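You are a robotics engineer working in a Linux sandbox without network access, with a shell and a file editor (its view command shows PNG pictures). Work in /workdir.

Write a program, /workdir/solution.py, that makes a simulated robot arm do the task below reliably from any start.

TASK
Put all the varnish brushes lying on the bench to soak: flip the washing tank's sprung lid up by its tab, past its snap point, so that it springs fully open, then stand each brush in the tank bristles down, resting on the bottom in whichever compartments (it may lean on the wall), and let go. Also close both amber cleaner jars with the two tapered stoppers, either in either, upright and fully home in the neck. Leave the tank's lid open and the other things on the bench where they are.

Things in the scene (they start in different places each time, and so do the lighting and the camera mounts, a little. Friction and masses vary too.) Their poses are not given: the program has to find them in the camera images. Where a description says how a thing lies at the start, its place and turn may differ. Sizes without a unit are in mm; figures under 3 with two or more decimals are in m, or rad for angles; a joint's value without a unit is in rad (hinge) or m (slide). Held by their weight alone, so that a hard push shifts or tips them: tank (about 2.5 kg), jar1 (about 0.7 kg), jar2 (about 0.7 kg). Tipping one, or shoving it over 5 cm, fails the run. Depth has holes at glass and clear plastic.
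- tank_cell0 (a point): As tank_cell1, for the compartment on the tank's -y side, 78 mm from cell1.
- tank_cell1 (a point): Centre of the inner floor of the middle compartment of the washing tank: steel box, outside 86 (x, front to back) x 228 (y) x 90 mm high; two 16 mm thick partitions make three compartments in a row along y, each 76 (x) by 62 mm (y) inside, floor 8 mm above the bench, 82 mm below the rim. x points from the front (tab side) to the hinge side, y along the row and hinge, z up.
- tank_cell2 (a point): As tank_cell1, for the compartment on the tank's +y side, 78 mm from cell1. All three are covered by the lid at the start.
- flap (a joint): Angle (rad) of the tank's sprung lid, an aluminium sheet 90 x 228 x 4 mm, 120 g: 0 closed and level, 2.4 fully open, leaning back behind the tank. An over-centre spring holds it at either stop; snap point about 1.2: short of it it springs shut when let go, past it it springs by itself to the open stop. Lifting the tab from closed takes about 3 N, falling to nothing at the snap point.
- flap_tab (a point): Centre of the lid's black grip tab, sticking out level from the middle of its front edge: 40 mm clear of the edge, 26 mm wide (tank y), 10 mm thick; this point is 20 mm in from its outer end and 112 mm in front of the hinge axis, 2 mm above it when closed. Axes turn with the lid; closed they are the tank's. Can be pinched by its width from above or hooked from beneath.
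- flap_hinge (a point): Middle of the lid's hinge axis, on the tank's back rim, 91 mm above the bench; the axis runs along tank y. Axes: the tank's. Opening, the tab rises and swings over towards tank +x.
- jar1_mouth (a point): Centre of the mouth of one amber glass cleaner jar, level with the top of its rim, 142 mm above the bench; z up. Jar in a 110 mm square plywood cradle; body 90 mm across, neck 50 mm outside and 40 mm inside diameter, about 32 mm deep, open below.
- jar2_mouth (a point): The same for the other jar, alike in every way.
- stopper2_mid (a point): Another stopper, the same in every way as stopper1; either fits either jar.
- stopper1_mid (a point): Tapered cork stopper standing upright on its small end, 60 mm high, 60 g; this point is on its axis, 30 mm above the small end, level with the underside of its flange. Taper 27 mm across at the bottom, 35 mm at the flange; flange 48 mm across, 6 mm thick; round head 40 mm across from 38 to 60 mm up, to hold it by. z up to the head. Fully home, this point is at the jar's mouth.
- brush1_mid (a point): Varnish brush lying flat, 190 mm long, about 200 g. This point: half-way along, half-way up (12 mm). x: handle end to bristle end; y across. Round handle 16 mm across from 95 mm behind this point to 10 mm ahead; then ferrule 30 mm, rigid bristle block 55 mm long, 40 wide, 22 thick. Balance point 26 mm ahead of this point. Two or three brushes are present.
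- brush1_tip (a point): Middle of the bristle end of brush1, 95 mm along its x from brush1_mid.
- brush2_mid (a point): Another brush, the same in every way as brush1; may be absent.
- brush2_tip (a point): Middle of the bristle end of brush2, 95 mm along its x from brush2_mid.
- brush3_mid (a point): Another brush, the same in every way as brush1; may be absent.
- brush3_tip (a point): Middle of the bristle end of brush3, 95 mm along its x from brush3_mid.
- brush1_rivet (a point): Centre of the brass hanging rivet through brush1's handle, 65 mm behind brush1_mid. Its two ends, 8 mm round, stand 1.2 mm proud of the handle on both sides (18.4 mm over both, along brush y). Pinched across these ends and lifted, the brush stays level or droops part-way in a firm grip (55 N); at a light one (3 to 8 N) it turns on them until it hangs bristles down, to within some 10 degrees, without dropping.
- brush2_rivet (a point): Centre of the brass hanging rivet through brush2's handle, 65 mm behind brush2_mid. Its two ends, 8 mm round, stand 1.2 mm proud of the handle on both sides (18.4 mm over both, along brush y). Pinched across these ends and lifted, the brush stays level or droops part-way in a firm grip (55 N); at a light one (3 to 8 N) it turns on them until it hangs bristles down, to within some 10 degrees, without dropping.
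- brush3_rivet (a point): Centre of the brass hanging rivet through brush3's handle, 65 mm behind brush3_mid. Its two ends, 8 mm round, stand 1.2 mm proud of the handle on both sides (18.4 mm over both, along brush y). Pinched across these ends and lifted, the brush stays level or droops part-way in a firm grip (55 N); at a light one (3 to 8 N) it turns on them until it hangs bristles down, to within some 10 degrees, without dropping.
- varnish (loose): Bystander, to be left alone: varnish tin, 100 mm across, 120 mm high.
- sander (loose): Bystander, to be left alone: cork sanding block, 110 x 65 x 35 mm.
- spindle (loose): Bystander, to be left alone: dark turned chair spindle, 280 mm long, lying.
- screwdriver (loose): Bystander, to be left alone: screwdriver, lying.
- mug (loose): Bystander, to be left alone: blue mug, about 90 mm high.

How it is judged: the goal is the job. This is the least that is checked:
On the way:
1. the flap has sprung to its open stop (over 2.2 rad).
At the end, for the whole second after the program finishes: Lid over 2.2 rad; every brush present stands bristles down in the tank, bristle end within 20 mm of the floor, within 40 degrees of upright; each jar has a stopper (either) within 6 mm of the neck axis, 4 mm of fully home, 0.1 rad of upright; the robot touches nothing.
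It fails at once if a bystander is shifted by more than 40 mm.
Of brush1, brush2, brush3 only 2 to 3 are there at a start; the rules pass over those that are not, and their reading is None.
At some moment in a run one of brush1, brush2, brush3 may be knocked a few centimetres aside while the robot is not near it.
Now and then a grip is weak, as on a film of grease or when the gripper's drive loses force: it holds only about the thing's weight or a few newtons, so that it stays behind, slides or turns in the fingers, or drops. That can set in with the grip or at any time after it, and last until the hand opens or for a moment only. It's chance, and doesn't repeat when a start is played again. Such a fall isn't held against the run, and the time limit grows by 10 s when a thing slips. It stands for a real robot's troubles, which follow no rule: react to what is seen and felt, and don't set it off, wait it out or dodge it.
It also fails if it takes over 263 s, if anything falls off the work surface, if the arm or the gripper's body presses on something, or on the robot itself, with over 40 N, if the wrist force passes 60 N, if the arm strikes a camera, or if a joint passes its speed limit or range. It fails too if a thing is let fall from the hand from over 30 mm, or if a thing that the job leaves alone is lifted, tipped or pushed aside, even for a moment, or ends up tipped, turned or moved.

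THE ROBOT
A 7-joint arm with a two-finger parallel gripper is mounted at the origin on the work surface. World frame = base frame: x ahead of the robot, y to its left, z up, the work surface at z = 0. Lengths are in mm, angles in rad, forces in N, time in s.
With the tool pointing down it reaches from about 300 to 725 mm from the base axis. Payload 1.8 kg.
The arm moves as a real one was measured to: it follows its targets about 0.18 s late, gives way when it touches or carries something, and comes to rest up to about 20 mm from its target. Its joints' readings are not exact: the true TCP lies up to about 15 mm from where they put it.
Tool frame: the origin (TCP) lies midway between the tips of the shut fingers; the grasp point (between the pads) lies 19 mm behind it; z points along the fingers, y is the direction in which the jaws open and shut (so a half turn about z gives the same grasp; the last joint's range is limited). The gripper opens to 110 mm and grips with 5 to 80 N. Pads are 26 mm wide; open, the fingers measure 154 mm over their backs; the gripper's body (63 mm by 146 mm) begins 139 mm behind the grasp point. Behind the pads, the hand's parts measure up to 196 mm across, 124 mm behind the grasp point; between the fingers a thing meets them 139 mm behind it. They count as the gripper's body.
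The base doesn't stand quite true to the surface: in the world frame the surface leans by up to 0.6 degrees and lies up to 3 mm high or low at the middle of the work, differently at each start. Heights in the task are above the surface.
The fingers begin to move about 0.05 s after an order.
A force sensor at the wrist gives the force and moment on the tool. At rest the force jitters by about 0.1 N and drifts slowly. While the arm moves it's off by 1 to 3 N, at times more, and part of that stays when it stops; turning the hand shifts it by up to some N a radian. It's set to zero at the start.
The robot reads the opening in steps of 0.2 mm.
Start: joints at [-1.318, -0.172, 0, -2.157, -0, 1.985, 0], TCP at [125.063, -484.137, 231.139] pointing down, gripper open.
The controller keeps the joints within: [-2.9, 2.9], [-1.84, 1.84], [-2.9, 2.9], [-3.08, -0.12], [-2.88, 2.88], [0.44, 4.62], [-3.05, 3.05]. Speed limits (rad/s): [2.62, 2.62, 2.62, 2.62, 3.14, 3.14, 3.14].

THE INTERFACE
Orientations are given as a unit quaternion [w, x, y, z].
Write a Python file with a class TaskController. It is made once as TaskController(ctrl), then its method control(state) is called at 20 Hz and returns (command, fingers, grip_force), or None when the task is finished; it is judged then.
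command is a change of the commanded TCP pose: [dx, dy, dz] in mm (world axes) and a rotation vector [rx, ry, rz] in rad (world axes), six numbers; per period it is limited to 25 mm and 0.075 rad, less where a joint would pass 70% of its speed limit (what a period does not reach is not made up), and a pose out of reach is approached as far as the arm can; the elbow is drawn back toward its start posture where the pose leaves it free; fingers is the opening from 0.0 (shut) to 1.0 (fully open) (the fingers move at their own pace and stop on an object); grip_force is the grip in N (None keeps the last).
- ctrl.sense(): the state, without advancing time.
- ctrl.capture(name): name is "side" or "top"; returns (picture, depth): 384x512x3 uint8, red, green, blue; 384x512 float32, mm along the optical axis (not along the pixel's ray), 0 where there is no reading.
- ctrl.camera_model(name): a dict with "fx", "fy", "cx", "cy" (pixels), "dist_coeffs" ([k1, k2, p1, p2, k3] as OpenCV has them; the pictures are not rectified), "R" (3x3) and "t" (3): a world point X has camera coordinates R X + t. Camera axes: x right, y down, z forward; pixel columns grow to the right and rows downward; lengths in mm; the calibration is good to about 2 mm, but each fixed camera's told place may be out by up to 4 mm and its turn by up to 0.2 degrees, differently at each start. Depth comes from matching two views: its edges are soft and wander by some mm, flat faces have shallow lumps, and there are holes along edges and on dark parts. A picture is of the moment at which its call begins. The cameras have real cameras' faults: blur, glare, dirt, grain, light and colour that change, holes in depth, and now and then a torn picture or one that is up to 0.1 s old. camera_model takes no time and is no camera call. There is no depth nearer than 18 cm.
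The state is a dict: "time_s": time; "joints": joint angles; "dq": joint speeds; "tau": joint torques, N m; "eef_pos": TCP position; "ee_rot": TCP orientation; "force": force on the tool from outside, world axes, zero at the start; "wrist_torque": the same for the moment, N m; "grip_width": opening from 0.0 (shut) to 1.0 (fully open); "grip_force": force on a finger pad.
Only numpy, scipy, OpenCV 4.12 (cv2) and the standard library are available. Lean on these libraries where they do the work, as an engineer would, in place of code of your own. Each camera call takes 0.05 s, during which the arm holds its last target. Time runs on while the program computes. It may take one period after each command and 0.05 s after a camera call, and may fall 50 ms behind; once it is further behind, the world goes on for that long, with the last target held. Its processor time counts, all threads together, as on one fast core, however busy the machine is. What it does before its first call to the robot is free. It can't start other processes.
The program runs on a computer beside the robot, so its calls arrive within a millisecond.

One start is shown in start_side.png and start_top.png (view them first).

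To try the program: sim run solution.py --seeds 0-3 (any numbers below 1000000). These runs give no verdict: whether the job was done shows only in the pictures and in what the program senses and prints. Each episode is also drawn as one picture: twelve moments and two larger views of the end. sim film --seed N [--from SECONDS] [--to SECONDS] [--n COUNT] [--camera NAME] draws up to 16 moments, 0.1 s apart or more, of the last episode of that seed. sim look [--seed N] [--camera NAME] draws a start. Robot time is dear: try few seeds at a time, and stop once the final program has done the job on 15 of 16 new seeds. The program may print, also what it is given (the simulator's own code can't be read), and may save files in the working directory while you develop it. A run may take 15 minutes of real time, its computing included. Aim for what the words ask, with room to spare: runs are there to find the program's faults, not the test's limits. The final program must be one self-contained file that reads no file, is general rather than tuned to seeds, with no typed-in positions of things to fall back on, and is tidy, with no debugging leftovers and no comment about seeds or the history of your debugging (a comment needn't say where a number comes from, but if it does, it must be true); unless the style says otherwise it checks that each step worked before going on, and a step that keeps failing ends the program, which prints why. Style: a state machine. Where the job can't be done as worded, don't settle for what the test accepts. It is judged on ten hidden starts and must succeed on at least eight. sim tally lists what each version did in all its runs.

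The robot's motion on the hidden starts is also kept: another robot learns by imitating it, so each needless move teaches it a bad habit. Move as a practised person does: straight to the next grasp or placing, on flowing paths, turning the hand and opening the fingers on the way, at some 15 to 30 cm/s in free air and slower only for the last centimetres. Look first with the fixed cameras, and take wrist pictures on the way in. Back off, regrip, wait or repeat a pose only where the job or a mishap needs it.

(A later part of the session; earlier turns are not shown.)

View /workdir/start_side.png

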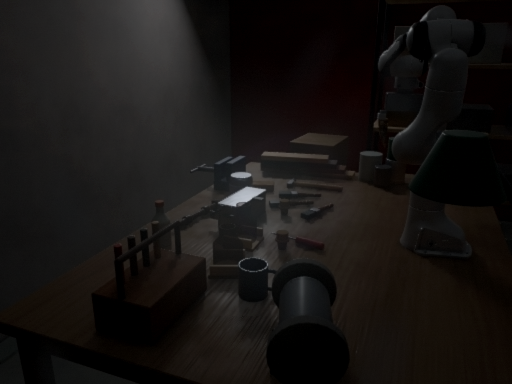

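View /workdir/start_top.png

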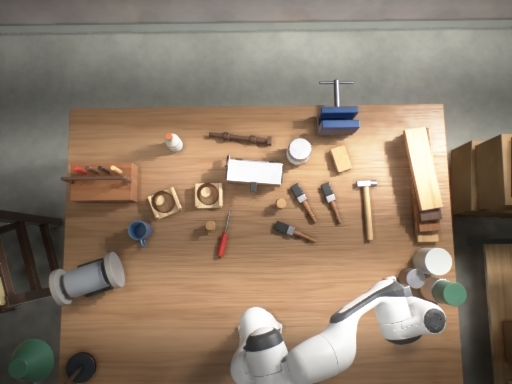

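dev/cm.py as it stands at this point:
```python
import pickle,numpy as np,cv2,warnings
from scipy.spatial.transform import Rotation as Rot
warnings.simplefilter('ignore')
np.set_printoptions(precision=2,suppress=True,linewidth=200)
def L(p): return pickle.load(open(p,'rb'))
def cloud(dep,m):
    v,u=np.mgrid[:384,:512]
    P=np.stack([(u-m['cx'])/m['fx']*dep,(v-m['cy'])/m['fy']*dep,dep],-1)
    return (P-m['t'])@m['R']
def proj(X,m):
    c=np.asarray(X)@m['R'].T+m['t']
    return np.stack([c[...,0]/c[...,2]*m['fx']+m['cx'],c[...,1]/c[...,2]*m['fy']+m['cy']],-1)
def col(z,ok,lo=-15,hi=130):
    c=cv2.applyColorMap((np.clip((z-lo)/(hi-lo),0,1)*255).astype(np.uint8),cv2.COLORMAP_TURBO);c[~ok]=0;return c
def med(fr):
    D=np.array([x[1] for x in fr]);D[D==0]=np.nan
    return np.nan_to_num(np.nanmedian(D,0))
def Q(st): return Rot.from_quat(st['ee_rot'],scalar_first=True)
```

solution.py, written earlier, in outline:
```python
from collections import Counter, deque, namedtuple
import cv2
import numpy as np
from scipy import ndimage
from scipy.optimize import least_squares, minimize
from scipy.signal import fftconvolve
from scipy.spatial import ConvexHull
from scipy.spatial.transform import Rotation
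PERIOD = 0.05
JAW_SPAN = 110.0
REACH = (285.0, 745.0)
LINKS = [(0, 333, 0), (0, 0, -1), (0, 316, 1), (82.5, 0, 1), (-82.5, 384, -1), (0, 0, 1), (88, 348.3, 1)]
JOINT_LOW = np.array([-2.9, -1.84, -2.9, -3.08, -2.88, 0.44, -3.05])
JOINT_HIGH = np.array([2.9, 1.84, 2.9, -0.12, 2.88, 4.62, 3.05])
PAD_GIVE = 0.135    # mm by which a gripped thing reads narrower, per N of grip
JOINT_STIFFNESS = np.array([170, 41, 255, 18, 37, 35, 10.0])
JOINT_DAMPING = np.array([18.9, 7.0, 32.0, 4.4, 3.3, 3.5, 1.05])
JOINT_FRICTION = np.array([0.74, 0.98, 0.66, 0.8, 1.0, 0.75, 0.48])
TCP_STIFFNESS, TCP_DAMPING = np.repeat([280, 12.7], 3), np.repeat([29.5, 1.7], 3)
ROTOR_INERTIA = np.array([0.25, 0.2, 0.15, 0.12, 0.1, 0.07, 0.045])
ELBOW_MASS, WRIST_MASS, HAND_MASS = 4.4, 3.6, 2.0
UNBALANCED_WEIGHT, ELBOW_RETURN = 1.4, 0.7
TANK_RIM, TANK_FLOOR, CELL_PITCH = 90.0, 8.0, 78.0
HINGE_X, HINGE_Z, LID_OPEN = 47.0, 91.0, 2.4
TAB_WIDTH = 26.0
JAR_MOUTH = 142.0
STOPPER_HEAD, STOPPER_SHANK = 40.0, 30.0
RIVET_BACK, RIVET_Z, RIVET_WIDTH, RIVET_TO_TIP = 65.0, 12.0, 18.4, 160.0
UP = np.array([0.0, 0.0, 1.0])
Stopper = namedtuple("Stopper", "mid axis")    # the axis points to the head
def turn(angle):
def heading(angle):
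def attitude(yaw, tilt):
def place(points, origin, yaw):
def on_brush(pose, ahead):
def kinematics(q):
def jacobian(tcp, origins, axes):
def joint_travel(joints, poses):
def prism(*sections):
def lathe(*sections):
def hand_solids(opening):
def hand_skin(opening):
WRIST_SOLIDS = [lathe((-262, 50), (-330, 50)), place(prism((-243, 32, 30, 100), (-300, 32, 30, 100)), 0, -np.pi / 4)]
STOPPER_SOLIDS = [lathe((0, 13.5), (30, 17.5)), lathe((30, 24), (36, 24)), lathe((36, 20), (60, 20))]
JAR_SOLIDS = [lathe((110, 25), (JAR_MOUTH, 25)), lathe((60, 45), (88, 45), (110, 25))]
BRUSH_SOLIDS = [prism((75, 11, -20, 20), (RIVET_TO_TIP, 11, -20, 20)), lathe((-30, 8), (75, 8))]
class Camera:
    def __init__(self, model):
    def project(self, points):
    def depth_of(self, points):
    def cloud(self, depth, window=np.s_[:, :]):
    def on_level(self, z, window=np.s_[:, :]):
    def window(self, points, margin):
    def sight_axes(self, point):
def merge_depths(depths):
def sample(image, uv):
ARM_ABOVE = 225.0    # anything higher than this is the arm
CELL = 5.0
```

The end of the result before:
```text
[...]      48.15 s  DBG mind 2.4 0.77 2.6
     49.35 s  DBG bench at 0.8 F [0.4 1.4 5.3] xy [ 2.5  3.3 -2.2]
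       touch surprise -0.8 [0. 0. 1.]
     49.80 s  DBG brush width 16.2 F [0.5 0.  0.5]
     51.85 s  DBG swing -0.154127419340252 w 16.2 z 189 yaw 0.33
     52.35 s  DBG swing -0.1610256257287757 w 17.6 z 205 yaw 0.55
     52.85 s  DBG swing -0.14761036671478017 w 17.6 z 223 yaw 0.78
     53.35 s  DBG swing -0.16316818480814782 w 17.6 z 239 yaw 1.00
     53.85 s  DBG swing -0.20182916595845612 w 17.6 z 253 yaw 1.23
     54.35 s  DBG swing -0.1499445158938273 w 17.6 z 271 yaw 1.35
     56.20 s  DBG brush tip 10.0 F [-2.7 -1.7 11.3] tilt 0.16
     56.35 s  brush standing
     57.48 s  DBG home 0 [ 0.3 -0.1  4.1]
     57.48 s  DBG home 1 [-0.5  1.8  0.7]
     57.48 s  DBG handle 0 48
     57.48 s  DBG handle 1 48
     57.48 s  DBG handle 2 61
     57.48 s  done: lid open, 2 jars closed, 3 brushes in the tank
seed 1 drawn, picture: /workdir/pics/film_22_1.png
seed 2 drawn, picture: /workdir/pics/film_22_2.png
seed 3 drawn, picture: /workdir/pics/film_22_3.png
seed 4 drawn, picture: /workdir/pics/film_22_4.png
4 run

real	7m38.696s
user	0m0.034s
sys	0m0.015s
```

View /workdir/pics/film_22_1.png

```bash
cd /workdir; sim film --seed 1 --from 40.5 --to 44.5 --n 12; cat > dev/tops.py <<'E'
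from cm import *
import sys;sys.path.insert(0,'.')
import solution as S
key=sys.argv[1];ts=[float(x) for x in sys.argv[2:]];r=L('data/r%s.pkl'%key);top=S.Camera(r['m']['top']);C=[c for c in L('data/c%s.pkl'%key) if c[0]=='top']
print([round(c[1]['time_s'],1) for c in C]);ims=[];b=S.TopView(top,[(c[2],c[3]/16.) for c in C[:4]]).bench
for t in ts:
    c=min(C,key=lambda c:abs(c[1]['time_s']-t));cs=[x for x in C if abs(x[1]['time_s']-c[1]['time_s'])<.3]
    v=S.TopView(top,[(x[2],x[3]/16.) for x in cs],b)
    im=cv2.resize((255*(v.colour/np.percentile(v.colour[130:280,130:350],99)).clip(0,1)).astype(np.uint8)[...,::-1],None,fx=4,fy=4,interpolation=2)
    h=cv2.resize(col(np.nan_to_num(v.height),np.isfinite(v.height),-5,70),None,fx=4,fy=4,interpolation=0)
    for p in v.brushes():
        P=S.place([(-95,-8,18),(10,-8,18),(10,-20,18),(95,-20,18),(95,20,18),(10,20,18),(10,8,18),(-95,8,18)],np.r_[p[:2],0],p[2])
        for y in (im,h):cv2.polylines(y,[((top.project(P)+.5)*4).astype(np.int32)],True,(0,255,0))
        print(t,p,v.fit(S.BRUSH,p)[1:])
    ims.append(np.vstack([y[540:1080,860:1480] for y in (im,h)]))
cv2.imwrite('pics/a.png',np.hstack(ims))
E
python3 dev/tops.py 258_5800 0 33.3 39.6
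```

View /workdir/pics/a.png

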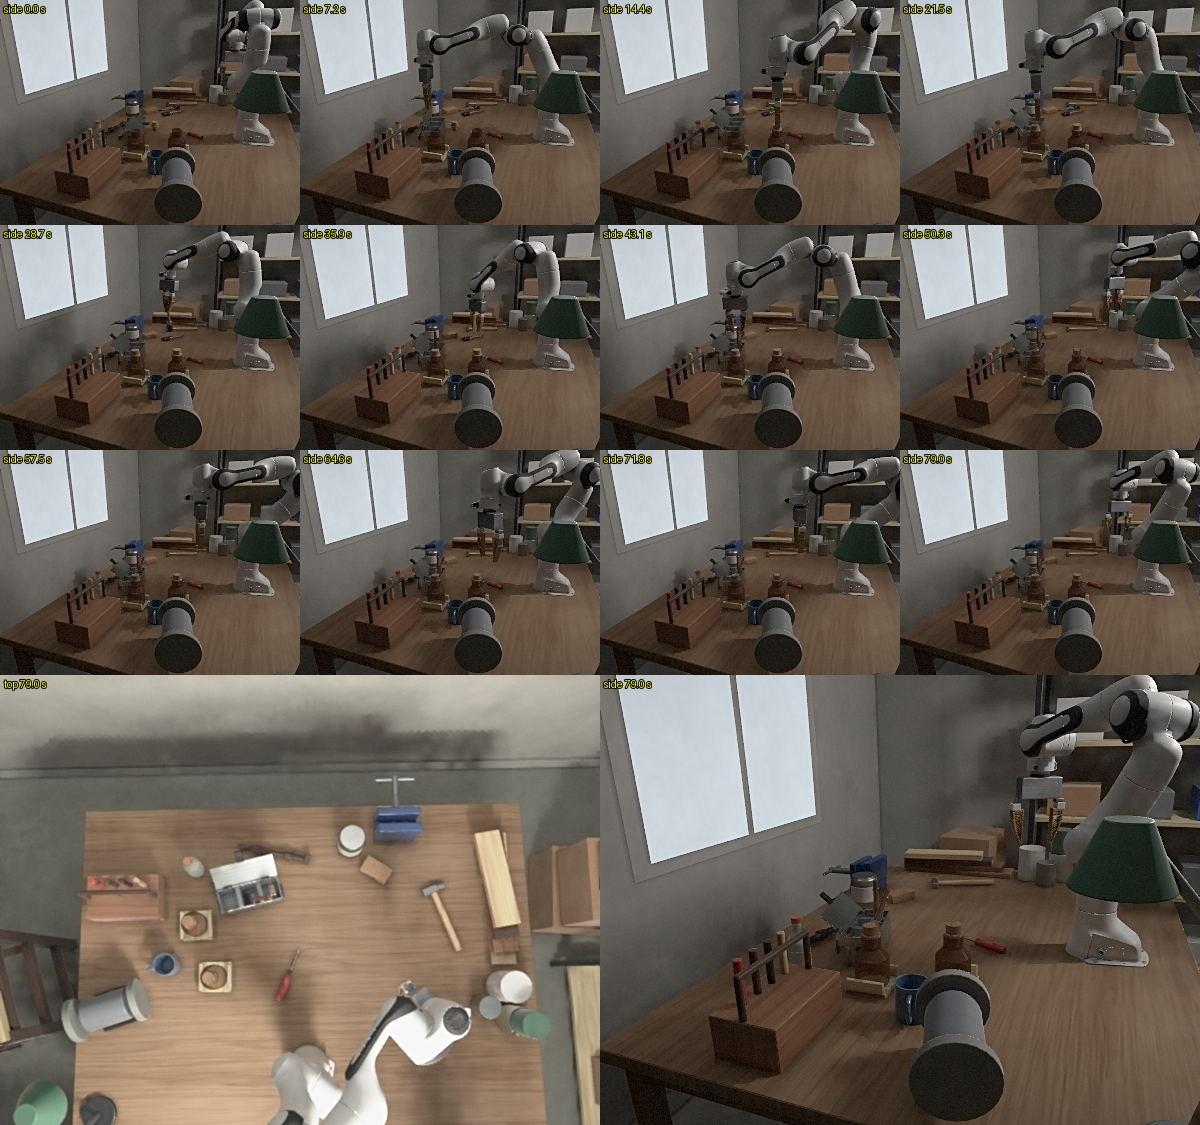

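```text
picture: /workdir/pics/part_0_1.png
[0.0, 0.1, 0.1, 0.1, 14.4, 14.4, 14.5, 14.5, 14.6, 14.6, 30.9, 30.9, 31.8, 32.3, 32.8, 33.3, 33.8, 33.8, 33.9, 39.5, 39.6, 39.6, 39.7, 39.7, 39.8, 40.5, 41.0, 41.5, 42.0, 42.5, 43.1, 49.6, 49.7, 49.7, 49.8, 49.8, 49.9, 50.6, 51.1, 51.6, 52.1, 52.6, 53.1, 53.6, 62.7]
0.0 [ 497.75 -430.56    4.23] (np.float64(1.4516181426125385), np.float64(1.0))
0.0 [ 527.4  -189.02    3.96] (np.float64(1.8970588176796335), np.float64(1.0))
0.0 [ 597.23 -225.75    4.08] (np.float64(2.0510917838253317), np.float64(1.0))
33.3 [ 496.77 -429.69    4.22] (np.float64(2.258285840808086), np.float64(0.9932203389830508))
33.3 [ 573.64 -167.3     4.36] (np.float64(2.5123769369818407), np.float64(0.993103448275862))
33.3 [ 519.73 -181.53    4.12] (np.float64(2.4638674370677007), np.float64(0.9932203389830508))
39.6 [ 497.26 -429.74    4.24] (np.float64(1.2562146055687258), np.float64(1.0))
39.6 [ 591.04 -172.63    4.58] (np.float64(1.734598440908646), np.float64(1.0))
39.6 [ 522.84 -183.11    3.97] (np.float64(2.0012468539845183), np.float64(1.0))
```

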